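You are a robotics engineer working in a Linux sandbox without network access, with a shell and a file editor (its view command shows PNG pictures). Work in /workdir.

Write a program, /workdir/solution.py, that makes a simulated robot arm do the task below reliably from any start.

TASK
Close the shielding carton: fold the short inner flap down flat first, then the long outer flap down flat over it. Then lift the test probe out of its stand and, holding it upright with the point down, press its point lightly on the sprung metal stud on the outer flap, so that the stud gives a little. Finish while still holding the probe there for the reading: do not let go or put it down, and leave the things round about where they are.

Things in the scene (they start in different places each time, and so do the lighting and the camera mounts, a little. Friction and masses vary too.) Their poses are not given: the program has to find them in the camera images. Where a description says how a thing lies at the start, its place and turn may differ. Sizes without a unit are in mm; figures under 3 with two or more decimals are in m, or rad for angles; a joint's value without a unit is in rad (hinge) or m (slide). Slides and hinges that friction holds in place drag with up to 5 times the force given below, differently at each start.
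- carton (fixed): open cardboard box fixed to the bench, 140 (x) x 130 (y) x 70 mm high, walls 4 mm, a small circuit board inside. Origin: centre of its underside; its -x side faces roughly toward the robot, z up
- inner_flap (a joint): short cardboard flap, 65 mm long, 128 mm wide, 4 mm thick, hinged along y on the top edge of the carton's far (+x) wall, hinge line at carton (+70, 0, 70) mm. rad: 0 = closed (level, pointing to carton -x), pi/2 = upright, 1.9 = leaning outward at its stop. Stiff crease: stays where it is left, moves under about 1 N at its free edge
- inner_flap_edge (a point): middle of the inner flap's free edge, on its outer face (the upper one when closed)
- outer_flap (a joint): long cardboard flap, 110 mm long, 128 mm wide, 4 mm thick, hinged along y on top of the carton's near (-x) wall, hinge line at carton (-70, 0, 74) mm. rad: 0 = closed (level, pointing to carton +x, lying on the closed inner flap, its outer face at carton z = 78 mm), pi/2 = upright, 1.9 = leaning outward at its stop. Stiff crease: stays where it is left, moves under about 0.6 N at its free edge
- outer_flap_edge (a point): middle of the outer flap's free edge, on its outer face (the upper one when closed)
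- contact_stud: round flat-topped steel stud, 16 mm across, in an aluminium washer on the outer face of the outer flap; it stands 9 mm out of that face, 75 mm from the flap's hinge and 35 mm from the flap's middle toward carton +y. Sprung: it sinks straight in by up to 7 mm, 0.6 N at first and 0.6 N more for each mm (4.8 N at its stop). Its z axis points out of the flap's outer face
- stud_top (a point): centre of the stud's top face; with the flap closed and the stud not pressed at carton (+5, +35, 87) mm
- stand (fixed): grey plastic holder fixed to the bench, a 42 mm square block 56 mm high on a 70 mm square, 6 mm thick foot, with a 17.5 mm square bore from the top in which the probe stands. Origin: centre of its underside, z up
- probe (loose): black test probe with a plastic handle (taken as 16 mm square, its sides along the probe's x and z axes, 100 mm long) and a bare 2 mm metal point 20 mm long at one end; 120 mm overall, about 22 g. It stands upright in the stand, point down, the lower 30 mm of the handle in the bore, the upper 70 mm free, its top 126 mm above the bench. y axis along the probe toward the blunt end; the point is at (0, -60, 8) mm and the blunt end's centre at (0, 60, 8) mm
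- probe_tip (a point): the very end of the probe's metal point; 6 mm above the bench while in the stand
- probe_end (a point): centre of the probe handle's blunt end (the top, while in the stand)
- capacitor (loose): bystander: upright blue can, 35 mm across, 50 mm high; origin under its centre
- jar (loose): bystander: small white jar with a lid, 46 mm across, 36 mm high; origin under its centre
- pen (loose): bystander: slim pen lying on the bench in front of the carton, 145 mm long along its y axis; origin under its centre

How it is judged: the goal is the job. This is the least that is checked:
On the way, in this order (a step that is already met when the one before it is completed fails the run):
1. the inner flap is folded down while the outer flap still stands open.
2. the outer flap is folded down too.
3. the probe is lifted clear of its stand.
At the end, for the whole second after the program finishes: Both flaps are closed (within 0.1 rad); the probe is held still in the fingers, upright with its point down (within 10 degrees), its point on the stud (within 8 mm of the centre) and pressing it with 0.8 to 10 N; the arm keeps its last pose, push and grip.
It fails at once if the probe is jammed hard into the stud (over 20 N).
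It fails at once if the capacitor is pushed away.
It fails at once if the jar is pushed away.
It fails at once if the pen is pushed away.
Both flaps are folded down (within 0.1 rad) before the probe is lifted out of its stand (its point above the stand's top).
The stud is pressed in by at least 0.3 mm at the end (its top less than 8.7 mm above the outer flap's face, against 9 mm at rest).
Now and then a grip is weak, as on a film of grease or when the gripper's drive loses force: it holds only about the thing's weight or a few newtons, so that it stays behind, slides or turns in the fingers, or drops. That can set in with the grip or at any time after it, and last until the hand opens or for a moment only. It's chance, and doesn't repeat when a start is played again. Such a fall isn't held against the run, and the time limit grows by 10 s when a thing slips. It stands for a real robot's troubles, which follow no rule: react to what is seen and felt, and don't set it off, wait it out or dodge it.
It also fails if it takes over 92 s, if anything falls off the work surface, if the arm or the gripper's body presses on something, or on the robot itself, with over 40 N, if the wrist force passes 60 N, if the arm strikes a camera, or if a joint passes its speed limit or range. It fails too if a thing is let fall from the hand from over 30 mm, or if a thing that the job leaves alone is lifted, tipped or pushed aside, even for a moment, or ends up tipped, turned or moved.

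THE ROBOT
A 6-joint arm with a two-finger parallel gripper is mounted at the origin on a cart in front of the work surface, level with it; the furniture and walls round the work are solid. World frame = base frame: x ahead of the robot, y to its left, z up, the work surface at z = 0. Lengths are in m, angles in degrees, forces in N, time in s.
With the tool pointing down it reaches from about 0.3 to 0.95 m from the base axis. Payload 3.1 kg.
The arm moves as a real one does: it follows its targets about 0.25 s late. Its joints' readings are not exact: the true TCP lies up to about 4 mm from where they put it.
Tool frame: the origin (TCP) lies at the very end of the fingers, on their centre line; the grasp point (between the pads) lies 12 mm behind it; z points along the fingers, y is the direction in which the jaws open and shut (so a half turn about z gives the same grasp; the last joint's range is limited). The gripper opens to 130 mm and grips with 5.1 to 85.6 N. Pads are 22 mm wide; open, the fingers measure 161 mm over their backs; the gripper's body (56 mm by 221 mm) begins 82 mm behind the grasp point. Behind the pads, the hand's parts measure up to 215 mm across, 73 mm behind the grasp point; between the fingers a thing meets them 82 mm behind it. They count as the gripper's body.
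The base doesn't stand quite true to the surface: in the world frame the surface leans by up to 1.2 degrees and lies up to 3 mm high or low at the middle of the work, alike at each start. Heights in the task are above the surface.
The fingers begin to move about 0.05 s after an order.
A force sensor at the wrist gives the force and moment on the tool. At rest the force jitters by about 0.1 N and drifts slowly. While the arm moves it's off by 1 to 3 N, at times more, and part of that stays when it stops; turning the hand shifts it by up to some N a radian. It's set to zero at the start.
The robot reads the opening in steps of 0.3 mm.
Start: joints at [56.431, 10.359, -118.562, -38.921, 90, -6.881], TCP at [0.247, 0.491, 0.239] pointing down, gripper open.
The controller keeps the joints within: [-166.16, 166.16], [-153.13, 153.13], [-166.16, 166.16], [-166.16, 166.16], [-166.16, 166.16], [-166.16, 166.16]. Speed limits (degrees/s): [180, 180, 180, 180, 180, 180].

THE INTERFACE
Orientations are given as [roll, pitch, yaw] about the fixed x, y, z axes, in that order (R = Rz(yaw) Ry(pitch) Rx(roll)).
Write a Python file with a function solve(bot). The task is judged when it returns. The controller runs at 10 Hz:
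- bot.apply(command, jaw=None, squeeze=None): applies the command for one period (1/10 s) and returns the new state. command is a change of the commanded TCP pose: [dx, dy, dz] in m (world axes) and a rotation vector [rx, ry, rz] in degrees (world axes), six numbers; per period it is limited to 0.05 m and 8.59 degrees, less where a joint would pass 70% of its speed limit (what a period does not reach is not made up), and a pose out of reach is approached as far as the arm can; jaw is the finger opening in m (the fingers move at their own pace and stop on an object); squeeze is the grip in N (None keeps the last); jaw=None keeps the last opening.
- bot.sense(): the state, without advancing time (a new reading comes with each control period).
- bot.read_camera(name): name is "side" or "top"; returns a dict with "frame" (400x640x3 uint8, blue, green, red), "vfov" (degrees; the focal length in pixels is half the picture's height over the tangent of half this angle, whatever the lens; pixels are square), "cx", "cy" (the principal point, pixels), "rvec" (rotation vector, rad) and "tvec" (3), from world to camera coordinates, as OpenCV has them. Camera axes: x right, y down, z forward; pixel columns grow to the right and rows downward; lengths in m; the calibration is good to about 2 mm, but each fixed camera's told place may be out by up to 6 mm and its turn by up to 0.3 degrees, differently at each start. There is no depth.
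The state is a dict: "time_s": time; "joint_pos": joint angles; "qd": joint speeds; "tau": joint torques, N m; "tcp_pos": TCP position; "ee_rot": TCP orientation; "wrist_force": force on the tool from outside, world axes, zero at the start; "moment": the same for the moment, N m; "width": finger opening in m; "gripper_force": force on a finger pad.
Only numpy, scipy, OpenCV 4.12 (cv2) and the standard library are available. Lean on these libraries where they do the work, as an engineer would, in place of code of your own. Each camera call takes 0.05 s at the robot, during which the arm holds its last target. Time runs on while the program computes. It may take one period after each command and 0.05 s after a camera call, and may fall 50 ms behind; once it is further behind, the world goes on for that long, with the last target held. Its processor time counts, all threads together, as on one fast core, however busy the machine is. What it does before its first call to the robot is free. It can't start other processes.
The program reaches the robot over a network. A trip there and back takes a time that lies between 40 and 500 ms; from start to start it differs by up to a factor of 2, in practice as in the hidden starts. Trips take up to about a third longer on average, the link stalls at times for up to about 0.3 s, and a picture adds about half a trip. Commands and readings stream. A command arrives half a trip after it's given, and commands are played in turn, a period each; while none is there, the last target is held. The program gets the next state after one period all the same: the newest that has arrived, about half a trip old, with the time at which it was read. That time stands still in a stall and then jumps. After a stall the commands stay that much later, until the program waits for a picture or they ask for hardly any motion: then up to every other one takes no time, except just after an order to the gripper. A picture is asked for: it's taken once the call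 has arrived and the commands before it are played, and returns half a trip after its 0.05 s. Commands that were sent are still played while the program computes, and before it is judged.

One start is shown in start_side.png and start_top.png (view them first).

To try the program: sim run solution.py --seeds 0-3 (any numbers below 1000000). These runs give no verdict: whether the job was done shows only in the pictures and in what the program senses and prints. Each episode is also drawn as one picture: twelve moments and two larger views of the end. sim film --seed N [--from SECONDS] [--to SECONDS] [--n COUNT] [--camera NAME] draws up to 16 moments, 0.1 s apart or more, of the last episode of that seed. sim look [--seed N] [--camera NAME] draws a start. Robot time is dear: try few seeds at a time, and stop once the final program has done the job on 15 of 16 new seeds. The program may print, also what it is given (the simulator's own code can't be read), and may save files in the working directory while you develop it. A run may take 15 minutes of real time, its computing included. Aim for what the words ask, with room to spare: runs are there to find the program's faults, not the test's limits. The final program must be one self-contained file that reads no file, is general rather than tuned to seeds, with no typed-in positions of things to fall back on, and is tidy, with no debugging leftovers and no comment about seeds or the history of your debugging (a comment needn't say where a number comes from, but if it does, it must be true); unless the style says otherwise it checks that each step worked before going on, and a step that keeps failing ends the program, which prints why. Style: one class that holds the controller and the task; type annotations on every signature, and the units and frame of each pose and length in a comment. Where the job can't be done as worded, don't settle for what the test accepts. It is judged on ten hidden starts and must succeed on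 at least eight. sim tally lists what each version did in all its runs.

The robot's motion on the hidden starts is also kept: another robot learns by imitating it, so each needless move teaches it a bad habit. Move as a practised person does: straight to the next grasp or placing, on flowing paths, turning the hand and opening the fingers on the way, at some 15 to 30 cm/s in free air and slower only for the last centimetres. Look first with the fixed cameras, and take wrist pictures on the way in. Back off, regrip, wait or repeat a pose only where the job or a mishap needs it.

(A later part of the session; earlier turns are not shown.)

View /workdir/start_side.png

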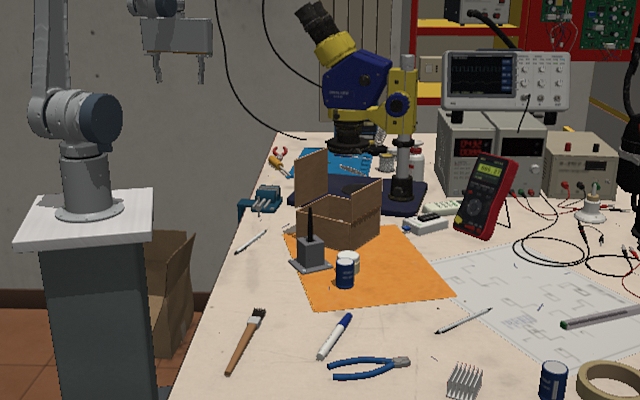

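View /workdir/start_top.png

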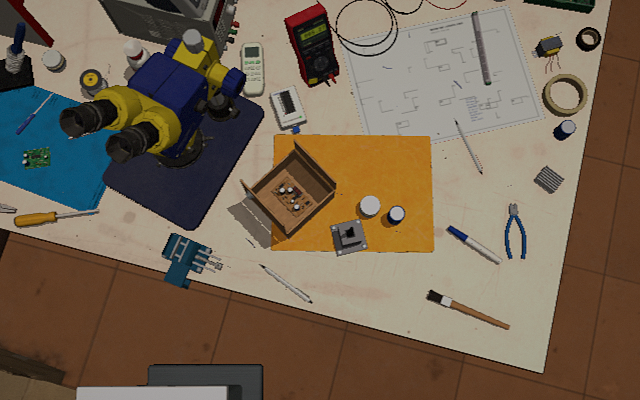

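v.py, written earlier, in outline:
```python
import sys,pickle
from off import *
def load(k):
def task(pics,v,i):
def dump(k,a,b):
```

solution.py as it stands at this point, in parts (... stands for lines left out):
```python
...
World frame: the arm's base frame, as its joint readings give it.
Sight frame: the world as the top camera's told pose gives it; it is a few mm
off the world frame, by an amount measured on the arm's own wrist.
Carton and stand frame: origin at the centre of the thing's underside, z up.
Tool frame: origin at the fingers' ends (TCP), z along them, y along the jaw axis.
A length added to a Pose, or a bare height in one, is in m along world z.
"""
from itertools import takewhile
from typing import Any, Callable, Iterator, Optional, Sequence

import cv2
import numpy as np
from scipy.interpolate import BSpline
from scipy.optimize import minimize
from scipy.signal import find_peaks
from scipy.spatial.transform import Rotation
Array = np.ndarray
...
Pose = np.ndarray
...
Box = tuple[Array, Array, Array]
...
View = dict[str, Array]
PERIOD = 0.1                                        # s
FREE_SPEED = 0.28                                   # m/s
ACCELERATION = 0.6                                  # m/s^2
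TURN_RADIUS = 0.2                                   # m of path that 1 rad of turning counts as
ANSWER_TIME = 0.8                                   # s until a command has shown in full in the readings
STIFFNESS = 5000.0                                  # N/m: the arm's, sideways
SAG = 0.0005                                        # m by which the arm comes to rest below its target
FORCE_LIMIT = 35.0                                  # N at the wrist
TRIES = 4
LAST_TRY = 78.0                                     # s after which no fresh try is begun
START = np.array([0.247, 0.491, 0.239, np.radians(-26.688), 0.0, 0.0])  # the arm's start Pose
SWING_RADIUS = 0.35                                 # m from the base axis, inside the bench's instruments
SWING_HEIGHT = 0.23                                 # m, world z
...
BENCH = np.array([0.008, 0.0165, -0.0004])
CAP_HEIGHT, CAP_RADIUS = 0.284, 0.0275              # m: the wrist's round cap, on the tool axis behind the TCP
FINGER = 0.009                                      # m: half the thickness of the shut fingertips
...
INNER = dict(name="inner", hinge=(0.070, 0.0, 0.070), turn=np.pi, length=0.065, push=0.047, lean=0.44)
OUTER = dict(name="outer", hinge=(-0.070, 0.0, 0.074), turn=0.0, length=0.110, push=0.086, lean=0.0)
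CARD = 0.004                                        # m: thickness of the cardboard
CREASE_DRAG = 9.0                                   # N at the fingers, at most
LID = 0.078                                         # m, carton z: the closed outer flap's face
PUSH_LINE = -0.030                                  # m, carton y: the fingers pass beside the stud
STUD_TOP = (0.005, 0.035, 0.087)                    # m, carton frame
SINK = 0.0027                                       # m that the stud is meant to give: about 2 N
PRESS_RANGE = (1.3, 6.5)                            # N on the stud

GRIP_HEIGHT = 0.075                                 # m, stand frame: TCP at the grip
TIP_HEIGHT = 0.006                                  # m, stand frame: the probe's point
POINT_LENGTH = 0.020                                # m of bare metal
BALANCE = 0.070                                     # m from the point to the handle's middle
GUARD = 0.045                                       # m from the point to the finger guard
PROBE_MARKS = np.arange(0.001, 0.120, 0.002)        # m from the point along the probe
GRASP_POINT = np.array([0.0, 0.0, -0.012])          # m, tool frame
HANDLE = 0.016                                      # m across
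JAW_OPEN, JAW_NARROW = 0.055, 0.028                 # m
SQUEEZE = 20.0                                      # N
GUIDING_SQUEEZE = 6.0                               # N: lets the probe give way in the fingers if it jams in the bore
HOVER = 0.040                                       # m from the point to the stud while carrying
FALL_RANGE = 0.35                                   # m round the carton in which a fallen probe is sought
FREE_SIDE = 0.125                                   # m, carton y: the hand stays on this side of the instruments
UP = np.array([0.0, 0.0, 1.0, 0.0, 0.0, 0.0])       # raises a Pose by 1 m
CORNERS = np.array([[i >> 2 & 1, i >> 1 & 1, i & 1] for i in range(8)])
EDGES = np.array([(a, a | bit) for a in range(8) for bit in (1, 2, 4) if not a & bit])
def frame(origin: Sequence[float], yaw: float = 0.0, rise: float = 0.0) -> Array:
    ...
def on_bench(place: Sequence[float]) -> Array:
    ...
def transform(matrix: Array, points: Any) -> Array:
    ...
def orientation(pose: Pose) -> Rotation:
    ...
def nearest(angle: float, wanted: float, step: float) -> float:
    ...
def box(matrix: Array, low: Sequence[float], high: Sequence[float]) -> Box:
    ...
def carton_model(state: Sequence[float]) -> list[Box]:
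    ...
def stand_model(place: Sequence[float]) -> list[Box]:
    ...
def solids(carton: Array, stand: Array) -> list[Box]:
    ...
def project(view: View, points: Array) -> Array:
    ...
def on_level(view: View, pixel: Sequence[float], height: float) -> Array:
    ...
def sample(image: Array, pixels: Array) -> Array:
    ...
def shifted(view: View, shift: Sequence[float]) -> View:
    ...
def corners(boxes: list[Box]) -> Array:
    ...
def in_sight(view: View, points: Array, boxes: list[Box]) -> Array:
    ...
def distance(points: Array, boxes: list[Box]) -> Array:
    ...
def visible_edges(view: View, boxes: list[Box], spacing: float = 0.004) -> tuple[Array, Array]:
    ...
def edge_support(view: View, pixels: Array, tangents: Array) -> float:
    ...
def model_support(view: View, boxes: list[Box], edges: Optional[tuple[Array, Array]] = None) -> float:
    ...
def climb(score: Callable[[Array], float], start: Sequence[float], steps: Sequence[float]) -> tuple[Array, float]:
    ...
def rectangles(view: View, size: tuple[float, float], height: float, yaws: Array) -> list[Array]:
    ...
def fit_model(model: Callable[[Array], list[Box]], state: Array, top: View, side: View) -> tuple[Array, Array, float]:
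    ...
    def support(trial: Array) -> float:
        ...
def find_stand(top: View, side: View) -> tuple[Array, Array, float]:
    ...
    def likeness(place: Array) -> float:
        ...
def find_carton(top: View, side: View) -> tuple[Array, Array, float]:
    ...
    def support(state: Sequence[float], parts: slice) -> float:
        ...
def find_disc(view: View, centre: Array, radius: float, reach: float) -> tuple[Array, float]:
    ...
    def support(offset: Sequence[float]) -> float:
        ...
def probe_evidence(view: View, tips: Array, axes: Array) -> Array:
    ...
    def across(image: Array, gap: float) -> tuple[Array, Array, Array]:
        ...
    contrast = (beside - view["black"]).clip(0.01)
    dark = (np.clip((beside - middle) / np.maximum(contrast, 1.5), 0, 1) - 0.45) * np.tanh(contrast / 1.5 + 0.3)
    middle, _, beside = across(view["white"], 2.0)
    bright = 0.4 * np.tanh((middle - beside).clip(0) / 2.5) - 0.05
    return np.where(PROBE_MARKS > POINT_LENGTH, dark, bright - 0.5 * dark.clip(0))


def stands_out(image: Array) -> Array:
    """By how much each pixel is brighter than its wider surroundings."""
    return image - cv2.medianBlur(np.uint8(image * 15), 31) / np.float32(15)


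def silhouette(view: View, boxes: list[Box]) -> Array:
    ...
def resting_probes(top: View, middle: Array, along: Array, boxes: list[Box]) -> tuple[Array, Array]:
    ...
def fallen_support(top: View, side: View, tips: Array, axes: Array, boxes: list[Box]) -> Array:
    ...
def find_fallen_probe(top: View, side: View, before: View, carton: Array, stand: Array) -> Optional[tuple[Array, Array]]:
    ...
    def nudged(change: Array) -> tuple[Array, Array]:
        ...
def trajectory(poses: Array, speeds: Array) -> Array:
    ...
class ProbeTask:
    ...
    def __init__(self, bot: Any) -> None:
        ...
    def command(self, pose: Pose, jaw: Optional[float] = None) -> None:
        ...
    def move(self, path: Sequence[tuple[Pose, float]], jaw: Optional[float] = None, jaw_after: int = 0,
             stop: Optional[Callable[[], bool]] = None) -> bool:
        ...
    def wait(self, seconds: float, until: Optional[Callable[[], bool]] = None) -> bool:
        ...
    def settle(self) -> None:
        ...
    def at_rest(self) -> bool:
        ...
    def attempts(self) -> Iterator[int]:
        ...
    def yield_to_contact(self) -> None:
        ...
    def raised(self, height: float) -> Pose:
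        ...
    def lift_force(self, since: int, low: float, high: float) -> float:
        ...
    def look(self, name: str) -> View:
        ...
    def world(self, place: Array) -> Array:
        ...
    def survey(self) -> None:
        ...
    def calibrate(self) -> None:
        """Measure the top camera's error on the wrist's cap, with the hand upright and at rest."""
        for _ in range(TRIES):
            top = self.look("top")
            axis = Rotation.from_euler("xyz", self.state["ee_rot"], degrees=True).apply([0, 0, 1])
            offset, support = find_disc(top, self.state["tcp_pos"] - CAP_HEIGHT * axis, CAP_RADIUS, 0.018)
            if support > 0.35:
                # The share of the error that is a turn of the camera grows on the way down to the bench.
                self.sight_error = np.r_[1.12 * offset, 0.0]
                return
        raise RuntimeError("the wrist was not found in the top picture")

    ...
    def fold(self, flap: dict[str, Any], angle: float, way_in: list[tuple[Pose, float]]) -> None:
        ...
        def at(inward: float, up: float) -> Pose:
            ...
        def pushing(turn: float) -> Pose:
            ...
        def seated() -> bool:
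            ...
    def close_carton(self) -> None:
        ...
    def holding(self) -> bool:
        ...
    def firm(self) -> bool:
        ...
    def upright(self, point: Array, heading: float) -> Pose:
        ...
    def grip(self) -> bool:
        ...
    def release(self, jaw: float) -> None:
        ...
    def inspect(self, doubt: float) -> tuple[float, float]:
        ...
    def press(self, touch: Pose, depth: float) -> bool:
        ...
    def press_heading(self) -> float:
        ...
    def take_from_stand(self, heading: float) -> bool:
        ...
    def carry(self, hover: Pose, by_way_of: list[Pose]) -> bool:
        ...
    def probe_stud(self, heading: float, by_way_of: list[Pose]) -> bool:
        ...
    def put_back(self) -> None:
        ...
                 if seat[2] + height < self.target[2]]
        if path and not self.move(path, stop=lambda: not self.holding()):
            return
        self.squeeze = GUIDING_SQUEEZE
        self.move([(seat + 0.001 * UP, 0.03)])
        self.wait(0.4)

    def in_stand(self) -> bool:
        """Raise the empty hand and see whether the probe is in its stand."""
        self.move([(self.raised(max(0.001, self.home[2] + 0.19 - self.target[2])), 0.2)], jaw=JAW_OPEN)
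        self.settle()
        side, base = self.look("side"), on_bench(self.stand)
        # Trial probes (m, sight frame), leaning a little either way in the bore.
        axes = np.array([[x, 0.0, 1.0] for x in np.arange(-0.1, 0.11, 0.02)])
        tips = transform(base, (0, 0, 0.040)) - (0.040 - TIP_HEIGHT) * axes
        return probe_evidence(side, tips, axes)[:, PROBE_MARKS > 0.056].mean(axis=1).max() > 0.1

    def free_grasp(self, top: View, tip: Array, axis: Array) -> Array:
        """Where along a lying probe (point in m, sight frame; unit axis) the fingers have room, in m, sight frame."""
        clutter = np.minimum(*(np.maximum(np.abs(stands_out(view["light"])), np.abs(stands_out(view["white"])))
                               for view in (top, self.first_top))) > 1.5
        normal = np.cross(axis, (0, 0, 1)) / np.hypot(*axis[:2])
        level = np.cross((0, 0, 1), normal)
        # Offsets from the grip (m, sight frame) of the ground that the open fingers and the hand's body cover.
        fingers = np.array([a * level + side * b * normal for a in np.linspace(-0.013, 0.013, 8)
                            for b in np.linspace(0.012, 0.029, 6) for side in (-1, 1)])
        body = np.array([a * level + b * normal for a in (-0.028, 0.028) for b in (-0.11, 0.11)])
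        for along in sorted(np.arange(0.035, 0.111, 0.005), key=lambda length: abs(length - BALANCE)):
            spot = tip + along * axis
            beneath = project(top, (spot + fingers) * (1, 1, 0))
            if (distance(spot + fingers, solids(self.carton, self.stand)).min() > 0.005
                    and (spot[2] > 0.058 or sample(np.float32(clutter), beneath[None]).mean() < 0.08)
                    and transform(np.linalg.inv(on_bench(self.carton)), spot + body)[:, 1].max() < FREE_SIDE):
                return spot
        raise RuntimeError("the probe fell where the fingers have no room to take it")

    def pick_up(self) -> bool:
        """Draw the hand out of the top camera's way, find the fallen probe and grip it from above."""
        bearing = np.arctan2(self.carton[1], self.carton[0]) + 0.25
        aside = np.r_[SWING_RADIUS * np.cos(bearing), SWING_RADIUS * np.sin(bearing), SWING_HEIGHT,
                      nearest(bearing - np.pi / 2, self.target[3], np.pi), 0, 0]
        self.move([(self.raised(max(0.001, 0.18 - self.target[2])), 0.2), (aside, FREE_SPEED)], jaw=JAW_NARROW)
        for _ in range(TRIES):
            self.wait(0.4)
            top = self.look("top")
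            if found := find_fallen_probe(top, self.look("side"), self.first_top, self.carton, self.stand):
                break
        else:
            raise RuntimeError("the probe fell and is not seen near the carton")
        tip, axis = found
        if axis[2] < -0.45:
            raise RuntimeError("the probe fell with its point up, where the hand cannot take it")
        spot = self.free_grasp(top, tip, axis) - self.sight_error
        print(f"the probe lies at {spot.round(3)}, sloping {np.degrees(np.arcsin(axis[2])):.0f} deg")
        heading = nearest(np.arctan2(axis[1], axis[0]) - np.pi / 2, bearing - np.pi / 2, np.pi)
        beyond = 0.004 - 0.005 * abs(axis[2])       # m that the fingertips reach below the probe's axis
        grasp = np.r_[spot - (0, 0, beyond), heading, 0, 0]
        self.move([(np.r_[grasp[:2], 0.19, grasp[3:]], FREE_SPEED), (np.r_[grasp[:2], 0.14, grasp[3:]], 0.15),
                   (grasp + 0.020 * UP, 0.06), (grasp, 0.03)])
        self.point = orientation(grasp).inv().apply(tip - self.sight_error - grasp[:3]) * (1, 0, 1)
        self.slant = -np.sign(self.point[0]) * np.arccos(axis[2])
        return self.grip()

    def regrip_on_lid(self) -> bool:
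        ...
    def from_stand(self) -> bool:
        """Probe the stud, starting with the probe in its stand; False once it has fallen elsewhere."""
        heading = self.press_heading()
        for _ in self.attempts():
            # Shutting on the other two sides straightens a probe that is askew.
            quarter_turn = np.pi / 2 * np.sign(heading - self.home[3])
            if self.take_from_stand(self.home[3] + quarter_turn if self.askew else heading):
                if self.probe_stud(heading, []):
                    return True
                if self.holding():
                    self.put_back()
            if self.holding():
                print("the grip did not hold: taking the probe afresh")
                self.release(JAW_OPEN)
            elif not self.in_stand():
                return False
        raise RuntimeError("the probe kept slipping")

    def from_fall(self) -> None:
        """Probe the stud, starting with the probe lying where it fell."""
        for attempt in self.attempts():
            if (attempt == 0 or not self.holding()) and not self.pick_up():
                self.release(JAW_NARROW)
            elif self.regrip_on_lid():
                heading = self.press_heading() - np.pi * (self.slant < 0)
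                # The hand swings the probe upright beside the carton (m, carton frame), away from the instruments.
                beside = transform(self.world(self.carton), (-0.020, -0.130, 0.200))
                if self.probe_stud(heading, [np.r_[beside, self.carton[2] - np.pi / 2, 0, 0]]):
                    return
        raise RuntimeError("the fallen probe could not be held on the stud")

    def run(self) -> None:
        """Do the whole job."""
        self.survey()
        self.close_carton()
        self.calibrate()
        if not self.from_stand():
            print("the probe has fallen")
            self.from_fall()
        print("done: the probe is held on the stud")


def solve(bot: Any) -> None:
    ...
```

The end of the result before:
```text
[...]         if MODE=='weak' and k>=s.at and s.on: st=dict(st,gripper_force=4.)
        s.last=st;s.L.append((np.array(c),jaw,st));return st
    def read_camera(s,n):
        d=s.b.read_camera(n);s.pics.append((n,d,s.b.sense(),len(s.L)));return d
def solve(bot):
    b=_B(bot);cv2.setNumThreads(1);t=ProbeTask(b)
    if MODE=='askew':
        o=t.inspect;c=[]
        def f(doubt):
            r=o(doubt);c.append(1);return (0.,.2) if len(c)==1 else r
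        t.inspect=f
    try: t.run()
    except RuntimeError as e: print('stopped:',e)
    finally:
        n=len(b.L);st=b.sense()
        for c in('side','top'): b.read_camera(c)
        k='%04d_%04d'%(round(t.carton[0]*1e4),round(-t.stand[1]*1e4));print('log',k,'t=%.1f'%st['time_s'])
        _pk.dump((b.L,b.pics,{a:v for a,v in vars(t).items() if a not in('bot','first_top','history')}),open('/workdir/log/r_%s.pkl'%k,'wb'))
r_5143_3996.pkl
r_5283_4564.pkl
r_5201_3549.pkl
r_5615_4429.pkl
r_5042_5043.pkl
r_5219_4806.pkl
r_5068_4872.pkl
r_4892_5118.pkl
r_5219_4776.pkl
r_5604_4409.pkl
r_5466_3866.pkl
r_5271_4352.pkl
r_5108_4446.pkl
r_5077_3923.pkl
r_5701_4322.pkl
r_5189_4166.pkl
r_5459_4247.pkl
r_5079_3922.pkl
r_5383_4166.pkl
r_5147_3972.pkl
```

```bash
cd /workdir && cat > t20.py <<'E'
from v import *
import glob,os
np.set_printoptions(precision=2,suppress=True,linewidth=200)
R=[]
for f in sorted(glob.glob('log/r_*.pkl'),key=os.path.getmtime)[::-1]:
    k=f[6:-4]
    try: L,pics,v=load(k)
    except Exception: continue
    if 'home' not in v: continue
    for i,(n,d,s,_) in enumerate(pics[:-2]):
        if n=='side' and i>2 and s['width']>.04 and np.linalg.norm(s['tcp_pos'][:2]-v['home'][:2])<.06:
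            t,side=task(pics,v,i);base=on_bench(t.stand)
            axes = np.array([[x, 0.0, 1.0] for x in np.arange(-0.1, 0.11, 0.02)])
            tips = transform(base, (0, 0, 0.040)) - (0.040 - TIP_HEIGHT) * axes
            e=probe_evidence(side, tips, axes)[:, PROBE_MARKS > 0.056].mean(axis=1)
            e2=probe_evidence(side, tips+.04*axes, axes)[e.argmax(), PROBE_MARKS > 0.07]
            print(k,i,e.max(),e.argmax(),e2)
            c=transform(base,(0,0,.09))
            R.append(np.vstack([crop(side,d,c,45,4),crop(side,pics[1][1],c,45,4)]))
cv2.imwrite('pics/z.png',cv2.convertScaleAbs(np.hstack(R[:6]),alpha=1.3))
E
python3 t20.py
```

View /workdir/pics/z.png

```text
5604_4409 5 -0.43608126 7 [-0.45 -0.45 -0.45 -0.44 -0.45 -0.45 -0.45 -0.45 -0.45 -0.45 -0.45 -0.45 -0.45 -0.45 -0.44 -0.43 -0.45 -0.45 -0.45 -0.42 -0.45 -0.45 -0.45 -0.45 -0.45]
```

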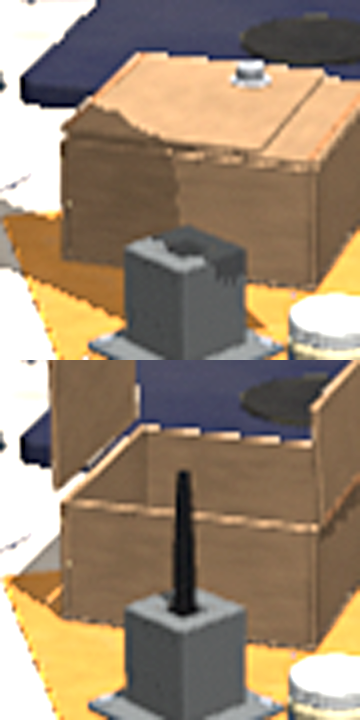

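```bash
cd /workdir && python3 - <<'E'
from v import *
for k in('5143_3996','5283_4564'):
    L,pics,v=load(k);print(k,v['home'])
    for n,d,s,j in pics: print(n,round(s['time_s'],1),s['width'],s['tcp_pos'].round(3))
E
sed -i "s/s\['width'\]>.04 and/(s['width']>.021 or s['width']<.01) and/" t20.py; python3 t20.py
```

View /workdir/pics/z.png

```text
5143_3996 [ 0.41249748 -0.40354029  0.00225417 -0.93803305]
top 0.2 0.130467 [0.245 0.49  0.236]
side 0.5 0.130467 [0.245 0.49  0.236]
top 11.8 0.000554 [ 0.509 -0.3    0.076]
side 17.4 0.000554 [ 0.466 -0.337  0.198]
side 17.9 0.042658 [ 0.465 -0.337  0.198]
top 20.6 0.027977000000000002 [ 0.341 -0.078  0.23 ]
side 20.9 0.027977000000000002 [ 0.341 -0.078  0.23 ]
top 21.7 0.027977000000000002 [ 0.341 -0.078  0.23 ]
side 22.1 0.027977000000000002 [ 0.341 -0.078  0.23 ]
top 22.8 0.027977000000000002 [ 0.341 -0.078  0.23 ]
side 23.1 0.027977000000000002 [ 0.341 -0.078  0.23 ]
top 24.0 0.027977000000000002 [ 0.341 -0.078  0.23 ]
side 24.4 0.027977000000000002 [ 0.341 -0.078  0.23 ]
side 24.9 0.027977000000000002 [ 0.341 -0.078  0.23 ]
top 25.2 0.027977000000000002 [ 0.341 -0.078  0.23 ]
5283_4564 [ 0.47735001 -0.45442734  0.00193336 -1.1066143 ]
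top 0.2 0.130467 [0.245 0.49  0.236]
side 0.5 0.130467 [0.245 0.49  0.236]
top 12.3 0.000554 [ 0.525 -0.344  0.076]
side 17.8 0.000554 [ 0.506 -0.391  0.197]
side 18.4 0.04986 [ 0.505 -0.391  0.196]
side 20.3 0.055123000000000005 [ 0.486 -0.465  0.104]
top 20.6 0.055123000000000005 [ 0.49  -0.472  0.121]
5604_4409 5 -0.43608126 7 [-0.45 -0.45 -0.45 -0.44 -0.45 -0.45 -0.45 -0.45 -0.45 -0.45 -0.45 -0.45 -0.45 -0.45 -0.44 -0.43 -0.45 -0.45 -0.45 -0.42 -0.45 -0.45 -0.45 -0.45 -0.45]
```

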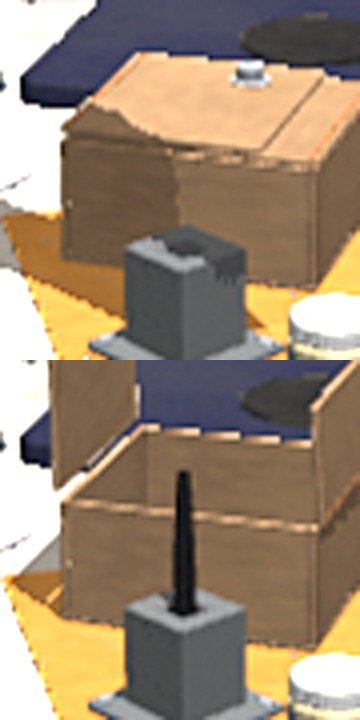

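```bash
cd /workdir && sed -i "s/(s\['width'\]>.021 or s\['width'\]<.01) and/s['width']>.035 and/; s/\[:2\])<.06/[:2])<.2/" t20.py; python3 t20.py
```

View /workdir/pics/z.png

```text
5143_3996 4 -0.21622996 0 [-0.44 -0.42 -0.43 -0.42 -0.43 -0.43 -0.42 -0.4   0.01 -0.13 -0.3  -0.25 -0.25 -0.22 -0.31 -0.41 -0.31 -0.33 -0.43 -0.44 -0.45 -0.44 -0.44 -0.39 -0.44]
5283_4564 4 0.16070685 10 [-0.29 -0.13 -0.13 -0.13 -0.13 -0.13 -0.13 -0.13 -0.15 -0.28 -0.41 -0.44 -0.44 -0.44 -0.44 -0.44 -0.44 -0.14 -0.1  -0.43 -0.43 -0.44 -0.44 -0.43 -0.44]
5604_4409 5 -0.43608126 7 [-0.45 -0.45 -0.45 -0.44 -0.45 -0.45 -0.45 -0.45 -0.45 -0.45 -0.45 -0.45 -0.45 -0.45 -0.44 -0.43 -0.45 -0.45 -0.45 -0.42 -0.45 -0.45 -0.45 -0.45 -0.45]
5077_3923 3 -0.4391969 4 [-0.45 -0.44 -0.45 -0.45 -0.45 -0.41 -0.45 -0.45 -0.45 -0.45 -0.45 -0.45 -0.45 -0.45 -0.45 -0.45 -0.45 -0.44 -0.45 -0.45 -0.44 -0.44 -0.45 -0.45 -0.45]
5701_4322 3 -0.42456782 9 [-0.45 -0.4  -0.38 -0.45 -0.4  -0.41 -0.42 -0.45 -0.44 -0.45 -0.45 -0.45 -0.45 -0.45 -0.45 -0.45 -0.45 -0.45 -0.45 -0.45 -0.37 -0.12 -0.45 -0.45 -0.45]
5189_4166 3 0.53672034 8 [ 0.55  0.55  0.55  0.55  0.55  0.55  0.55  0.52  0.4   0.   -0.37 -0.45 -0.45 -0.45 -0.45 -0.44 -0.44 -0.37 -0.41 -0.42 -0.42 -0.42 -0.44 -0.44 -0.44]
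5459_4247 3 -0.3913175 7 [-0.16 -0.44 -0.45 -0.45 -0.45 -0.16 -0.45 -0.42  0.37 -0.19 -0.43 -0.39 -0.32 -0.4  -0.45 -0.42 -0.33 -0.42 -0.45 -0.45 -0.45 -0.45 -0.45 -0.45 -0.43]
5079_3922 3 -0.44349086 3 [-0.41 -0.45 -0.45 -0.45 -0.45 -0.45 -0.45 -0.4  -0.45 -0.45 -0.45 -0.45 -0.45 -0.45 -0.45 -0.45 -0.45 -0.45 -0.45 -0.44 -0.45 -0.45 -0.45 -0.45 -0.45]
5383_4166 3 -0.041769125 0 [-0.13 -0.13 -0.13 -0.13 -0.13 -0.33 -0.13 -0.13 -0.13 -0.07 -0.13 -0.13 -0.13 -0.13 -0.13 -0.13 -0.06 -0.06 -0.07 -0.13 -0.11 -0.12 -0.12 -0.12 -0.13]
4955_4285 3 -0.41444248 4 [-0.41 -0.13 -0.13 -0.16 -0.3  -0.4  -0.44 -0.04  0.53  0.42  0.4   0.32 -0.01 -0.45 -0.39 -0.43 -0.44 -0.44 -0.44 -0.45 -0.45 -0.45 -0.45 -0.42 -0.08]
5426_3747 3 -0.43274176 9 [-0.43 -0.45 -0.45 -0.45 -0.44 -0.45 -0.45 -0.45 -0.45 -0.39 -0.35 -0.36 -0.36 -0.35 -0.35 -0.32 -0.35 -0.34 -0.35 -0.35 -0.36 -0.35 -0.36 -0.26 -0.22]
```

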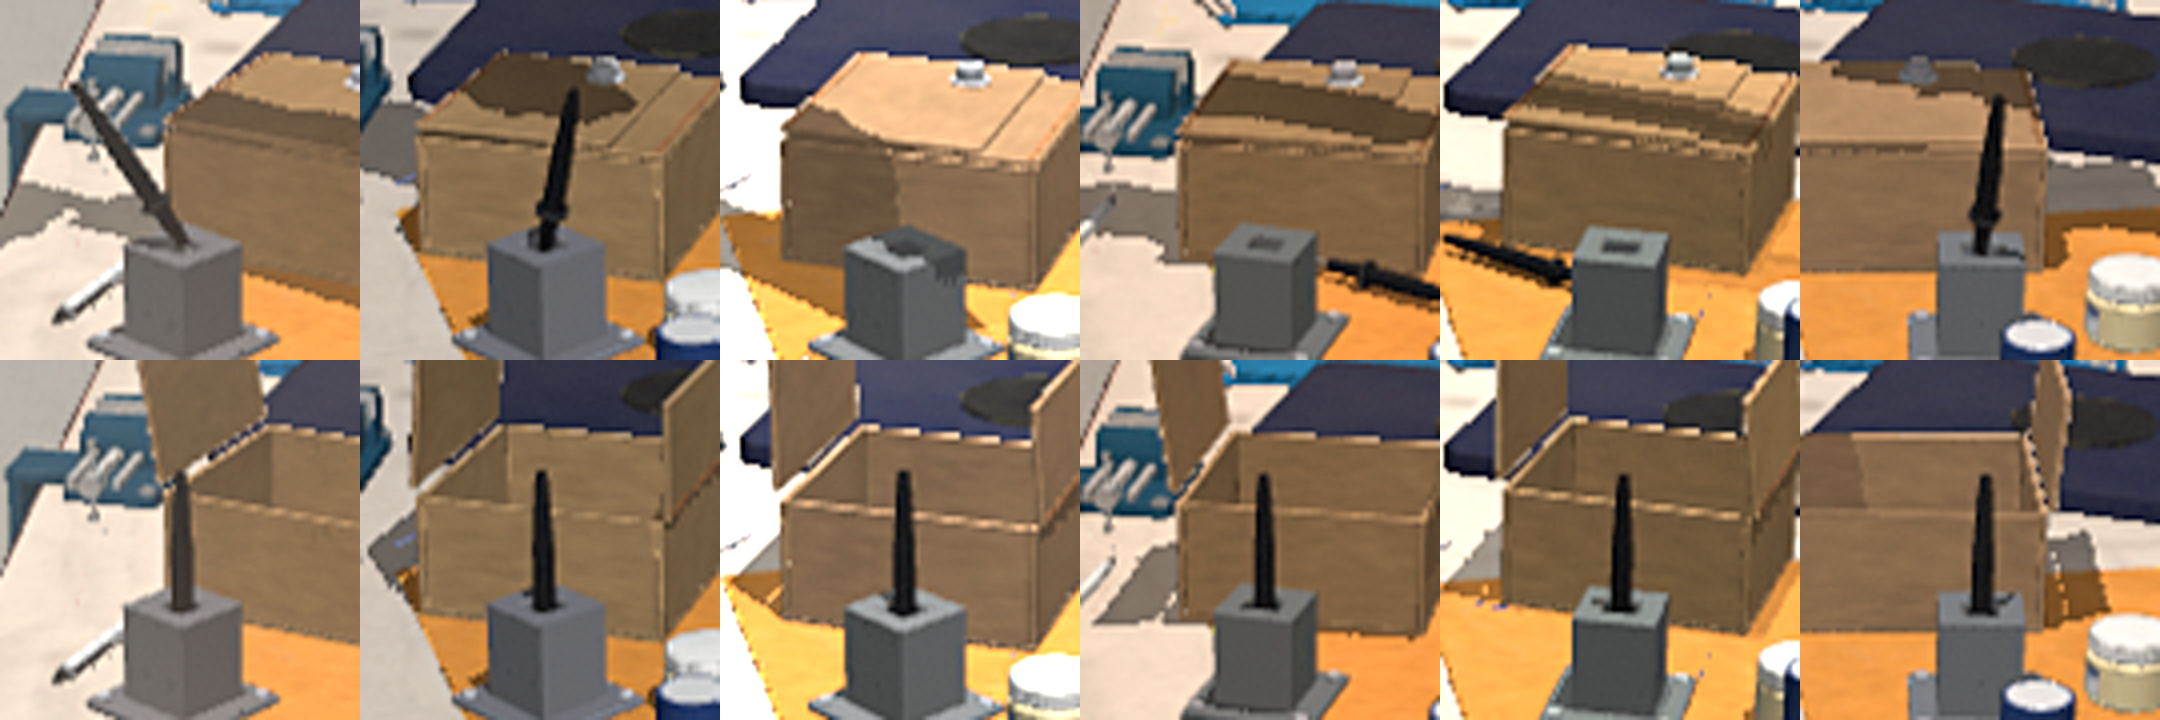

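```bash
cd /workdir && cp solution.py sol_before_rim.py && python3 - <<'E'
s=open('solution.py').read()
def rep(a,b):
    global s
    assert s.count(a)==1,a
    s=s.replace(a,b)
rep('''def stands_out(''','''def find_standing_probe(top: View, side: View, stand: Array) -> Optional[tuple[Array, Array]]:
    """The point (m, sight frame) and unit axis of a probe seen seated in the stand's bore or perched on its rim."""
    base = on_bench(stand)

    def probes(trials: Array) -> tuple[Array, Array]:
        """trials: x, y at the bore's mouth (m, stand frame), slope along each, and length in the bore (m)."""
        axes = np.c_[trials[:, 2:4], np.ones(len(trials))] @ base[:3, :3].T
        axes /= np.linalg.norm(axes, axis=1, keepdims=True)
        return transform(base, np.c_[trials[:, :2], np.full(len(trials), STAND_TOP)]) - trials[:, 4:] * axes, axes

    def support(trials: Array) -> Array:
        evidence = probe_evidence(top, *probes(trials)) + probe_evidence(side, *probes(trials))
        return np.sum(evidence * (PROBE_MARKS > trials[:, 4:] + 0.004), axis=1)

    seated = product([0.0], [0.0], *[np.arange(-0.09, 0.1, 0.03)] * 2, [STAND_TOP - TIP_HEIGHT])
    perched = product(*[(-0.003, 0.0, 0.003)] * 2, *[np.arange(-0.9, 0.91, 0.06)] * 2, [POINT_LENGTH])
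    trials = np.array([*seated, *perched])
    *start, depth = trials[support(trials).argmax()]
    best, score = climb(lambda trial: support(np.r_[trial, depth][None])[0], np.array(start), [0.001, 0.001, 0.02, 0.02])
    tips, axes = probes(np.r_[best, depth][None])
    return (tips[0], axes[0]) if score > 16.0 else None


def stands_out(''')
rep("from itertools import takewhile","from itertools import product, takewhile")
rep('''GRIP_HEIGHT = 0.075 ''','''STAND_TOP = 0.056                                   # m, stand frame
GRIP_HEIGHT = 0.075 ''')
a=s.index("    def in_stand(");b=s.index("    def free_grasp(")
s=s[:a]+'''    def step_aside(self) -> None:
        """Draw the empty hand out of the top camera's way."""
        bearing = np.arctan2(self.carton[1], self.carton[0]) + 0.25
        aside = np.r_[SWING_RADIUS * np.cos(bearing), SWING_RADIUS * np.sin(bearing), SWING_HEIGHT,
                      nearest(bearing - np.pi / 2, self.target[3], np.pi), 0, 0]
        if np.linalg.norm(aside - self.target) > 0.01:
            self.move([(self.raised(max(0.001, 0.18 - self.target[2])), 0.2), (aside, FREE_SPEED)], jaw=JAW_NARROW)
            self.wait(0.4)

    def heading_across(self, axis: Array) -> float:
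        """The heading (rad), within the wrist's range, that sets the jaws across a probe's axis (world frame)."""
        return nearest(np.arctan2(axis[1], axis[0]) - np.pi / 2, np.arctan2(self.carton[1], self.carton[0]) - 1.32, np.pi)

    def take_from_rim(self, tip: Array, axis: Array) -> bool:
        """Grip a probe perched on the stand (point in m, sight frame; unit axis) from along its axis; True if firmly."""
        print(f"the probe is perched on the stand, leaning {np.degrees(np.arccos(axis[2])):.0f} deg")
        heading, along = self.heading_across(axis), np.r_[axis, 0, 0, 0]
        self.point, self.slant = np.array([0.0, 0.0, GRIP_HEIGHT - TIP_HEIGHT]), 0.0
        self.home[3] = nearest(self.home[3], heading, np.pi)
        tilt = np.arcsin(axis[:2] @ (np.sin(heading), -np.cos(heading)))
        grasp = np.r_[tip - self.sight_error + self.point[2] * axis, heading, 0, tilt]
        self.move([(grasp + 0.10 * along + 0.03 * UP, FREE_SPEED), (grasp + 0.08 * along, 0.1), (grasp, 0.05)], jaw=JAW_OPEN)
        return self.grip()

'''+s[b:]
a=s.index('        """Draw the hand out of the top camera\'s way, find');b=s.index("            top = self.look(\"top\")\n            if found")
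s=s[:a]+'''        """Find the fallen probe and grip it from above."""
        self.step_aside()
        for _ in range(TRIES):
'''+s[b:]
rep('''self.first_top, self.carton, self.stand):
                break
''','''self.first_top, self.carton, self.stand):
                break
            self.wait(0.4)
''')
rep('''        heading = nearest(np.arctan2(axis[1], axis[0]) - np.pi / 2, bearing - np.pi / 2, np.pi)
''','')
rep("np.r_[spot - (0, 0, beyond), heading, 0, 0]","np.r_[spot - (0, 0, beyond), self.heading_across(axis), 0, 0]")
a=s.index("        heading = self.press_heading()\n        for _");b=s.index('        raise RuntimeError("the probe kept slipping")')
s=s[:a]+'''        heading = self.press_heading()
        gripped = self.take_from_stand(heading)
        for _ in self.attempts():
            if gripped and self.probe_stud(nearest(heading, self.target[3], np.pi), []):
                return True
            if self.holding():
                self.put_back()
            if self.holding():
                print("the grip did not hold: taking the probe afresh")
                self.release(JAW_OPEN)
                # Shutting on the other two sides straightens a probe that is askew.
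                gripped = self.take_from_stand(self.home[3] + self.askew * np.pi / 2 * np.sign(heading - self.home[3]))
                continue
            self.step_aside()
            found = find_standing_probe(self.look("top"), self.look("side"), self.stand)
            if found is None:
                return False
            perched = found[0][2] > self.home[2] + 0.015
            gripped = self.take_from_rim(*found) if perched else self.take_from_stand(heading)
'''+s[b:]
open('solution.py','w').write(s)
E
cat > t21.py <<'E'
from v import *
import glob,os,solution
np.set_printoptions(precision=3,suppress=True,linewidth=200)
oc=solution.climb;sc=[]
def cl(*a):
    r=oc(*a);sc.append(r[1]);return r
solution.climb=cl
for f in sorted(glob.glob('log/r_*.pkl'),key=os.path.getmtime)[::-1][:30]:
    k=f[6:-4]
    try: L,pics,v=load(k)
    except Exception: continue
    if 'home' not in v: continue
    out=[]
    prs=[(0,1)]+[(i,i+1) for i in range(3,len(pics)-1) if pics[i][0]=='top' and pics[i+1][0]=='side' and pics[i][2]['tcp_pos'][2]>.22][:1]+[(-1,-2)]
    for i,j in prs:
        t,top=task(pics,v,i);side=task(pics,v,j)[1];t0=time.time()
        r=solution.find_standing_probe(top,side,t.stand)
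        out.append('%d: %.0f %s'%(i,sc[-1],r and (round(r[0][2],3),r[1])))
    print(k,*out,round(time.time()-t0,2),sep=' | ')
E
cat off.py | head; python3 t21.py
```

```text
import pickle,time,glob,numpy as np,cv2
from solution import *
cv2.setNumThreads(1)
class F:
    def __init__(s,d): s.d=d
    def sense(s): return s.d['s']
    def read_camera(s,n): return s.d[n]
if __name__=='__main__':
  for f in sorted(glob.glob('data/*.pkl')):
    t=ProbeTask(F(pickle.load(open(f,'rb'))));t0=time.time();t.survey();print('   ',f,t.side_shift.round(1),round(time.time()-t0,2))
5143_3996 | 0: 36 (np.float64(0.002), array([-0.043, -0.024,  0.999])) | 5: 47 (np.float64(0.035), array([-0.522,  0.094,  0.848])) | -1: 48 (np.float64(0.035), array([-0.534,  0.086,  0.841])) | 0.14
5283_4564 | 0: 34 (np.float64(0.002), array([-0.008, -0.007,  1.   ])) | -1: 14 None | 0.15
5615_4429 | 0: 37 (np.float64(0.032), array([-0.072,  0.005,  0.997])) | -1: -16 None | 0.14
5042_5043 | 0: 36 (np.float64(0.031), array([-0.064,  0.042,  0.997])) | -1: -5 None | 0.16
5219_4806 | 0: 34 (np.float64(0.001), array([0.001, 0.001, 1.   ])) | -1: -5 None | 0.15
5068_4872 | 0: 33 (np.float64(0.031), array([-0.062,  0.054,  0.997])) | -1: -4 None | 0.15
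4892_5118 | 0: 36 (np.float64(0.031), array([-0.06 ,  0.054,  0.997])) | -1: -7 None | 0.15
5219_4776 | 0: 36 (np.float64(0.001), array([-0.044,  0.015,  0.999])) | -1: -13 None | 0.17
5604_4409 | 0: 36 (np.float64(0.032), array([-0.076,  0.006,  0.997])) | 6: -2 None | -1: -25 None | 0.14
5466_3866 | 0: 35 (np.float64(0.003), array([-0.027,  0.013,  1.   ])) | 6: -14 None | -1: -15 None | 0.14
5271_4352 | 0: 35 (np.float64(0.002), array([ 0.033, -0.061,  0.998])) | 5: -11 None | -1: -12 None | 0.17
5108_4446 | 0: 32 (np.float64(0.002), array([-0.042,  0.098,  0.994])) | -1: -14 None | 0.15
5077_3923 | 0: 34 (np.float64(0.003), array([ 0.036, -0.072,  0.997])) | 4: 2 None | -1: -23 None | 0.15
5701_4322 | 0: 36 (np.float64(0.003), array([ 0.034, -0.049,  0.998])) | 4: -6 None | -1: -8 None | 0.16
5189_4166 | 0: 34 (np.float64(0.003), array([-0.044, -0.055,  0.998])) | -1: -9 None | 0.16
5459_4247 | 0: 30 (np.float64(0.002), array([-0.002,  0.039,  0.999])) | 4: -3 None | -1: -24 None | 0.14
5079_3922 | 0: 34 (np.float64(0.003), array([ 0.021, -0.051,  0.998])) | 7: 4 None | -1: 3 None | 0.16
5383_4166 | 0: 20 (np.float64(0.033), array([-0.199,  0.025,  0.98 ])) | 4: 18 (np.float64(0.036), array([-0.233,  0.463,  0.855])) | -1: -0 None | 0.17
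5147_3972 | 0: 37 (np.float64(0.033), array([-0.079, -0.019,  0.997])) | -1: -6 None | 0.15
4955_4285 | 0: 36 (np.float64(0.002), array([-0.067,  0.001,  0.998])) | 7: -4 None | -1: -3 None | 0.16
5426_3747 | 0: 35 (np.float64(0.003), array([ 0.   , -0.025,  1.   ])) | 4: -8 None | -1: -7 None | 0.15
```

```bash
cd /workdir && python3 - <<'E'
s=open('solution.py').read()
a='''        evidence = probe_evidence(top, *probes(trials)) + probe_evidence(side, *probes(trials))
'''
b='''        """The evidence above the stand, each view's weighted by how long (px) it shows 2 mm of the probe."""
        tips, axes = probes(trials)
        evidence = sum(np.linalg.norm(project(view, tips + 0.002 * axes) - project(view, tips), axis=1, keepdims=True)
                       * probe_evidence(view, tips, axes) for view in (top, side))
'''
assert a in s
open('solution.py','w').write(s.replace(a,b).replace("score > 16.0","score > 12.0"))
E
sed -i "s/    out=\[\]/    out=[];u=ProbeTask(F({'s':pics[0][2],'top':pics[0][1],'side':pics[1][1]}));u.survey();v.update(carton=u.carton,stand=u.stand,side_shift=u.side_shift)/; s/(round(r\[0\]\[2\],3),r\[1\])/(float(round(r[0][2],3)),r[1])/" t21.py; python3 t21.py | grep -v '^carton'
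```

```text
5143_3996 | 0: 20 (0.004, array([0.037, 0.303, 0.952])) | 5: 33 (0.036, array([-0.536,  0.11 ,  0.837])) | -1: 33 (0.036, array([-0.54 ,  0.108,  0.835])) | 0.15
5283_4564 | 0: 19 (0.002, array([ 0.046, -0.023,  0.999])) | -1: 16 (0.002, array([-0.023,  0.064,  0.998])) | 0.16
5615_4429 | 0: 18 (0.002, array([-0.007,  0.034,  0.999])) | -1: -13 None | 0.14
5042_5043 | 0: 19 (0.001, array([ 0.054, -0.056,  0.997])) | -1: -14 None | 0.14
5219_4806 | 0: 19 (0.001, array([ 0.062, -0.021,  0.998])) | -1: -13 None | 0.15
5068_4872 | 0: 18 (0.002, array([ 0.024, -0.13 ,  0.991])) | -1: -13 None | 0.16
4892_5118 | 0: 20 (0.001, array([ 0.047, -0.083,  0.995])) | -1: -8 None | 0.17
5219_4776 | 0: 19 (0.002, array([ 0.04 , -0.046,  0.998])) | -1: -13 None | 0.16
5604_4409 | 0: 18 (0.002, array([-0.025, -0.001,  1.   ])) | 6: -10 None | -1: -14 None | 0.13
5466_3866 | 0: 16 (0.003, array([-0.014, -0.009,  1.   ])) | 6: -11 None | -1: -11 None | 0.14
5271_4352 | 0: 19 (0.002, array([0.056, 0.01 , 0.998])) | 5: -12 None | -1: -13 None | 0.14
5108_4446 | 0: 18 (0.002, array([-0.014, -0.049,  0.999])) | -1: -13 None | 0.14
5077_3923 | 0: 18 (0.003, array([ 0.045, -0.057,  0.997])) | 4: -8 None | -1: -13 None | 0.14
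5701_4322 | 0: 20 (0.003, array([0.066, 0.056, 0.996])) | 4: -12 None | -1: -12 None | 0.14
5189_4166 | 0: 18 (0.003, array([-0.026,  0.015,  1.   ])) | -1: -13 None | 0.15
5459_4247 | 0: 20 (0.002, array([0.062, 0.12 , 0.991])) | 4: -11 None | -1: -13 None | 0.14
5079_3922 | 0: 18 (0.003, array([ 0.045, -0.057,  0.997])) | 7: 4 None | -1: 4 None | 0.16
5383_4166 | 0: 18 (0.003, array([-0.026,  0.015,  1.   ])) | 4: 7 None | -1: -8 None | 0.14
5147_3972 | 0: 17 (0.003, array([ 0.042, -0.022,  0.999])) | -1: -10 None | 0.15
4955_4285 | 0: 18 (0.002, array([0.069, 0.063, 0.996])) | 7: -12 None | -1: -12 None | 0.14
5426_3747 | 0: 19 (0.003, array([0.063, 0.081, 0.995])) | 4: -12 None | -1: -12 None | 0.14
```

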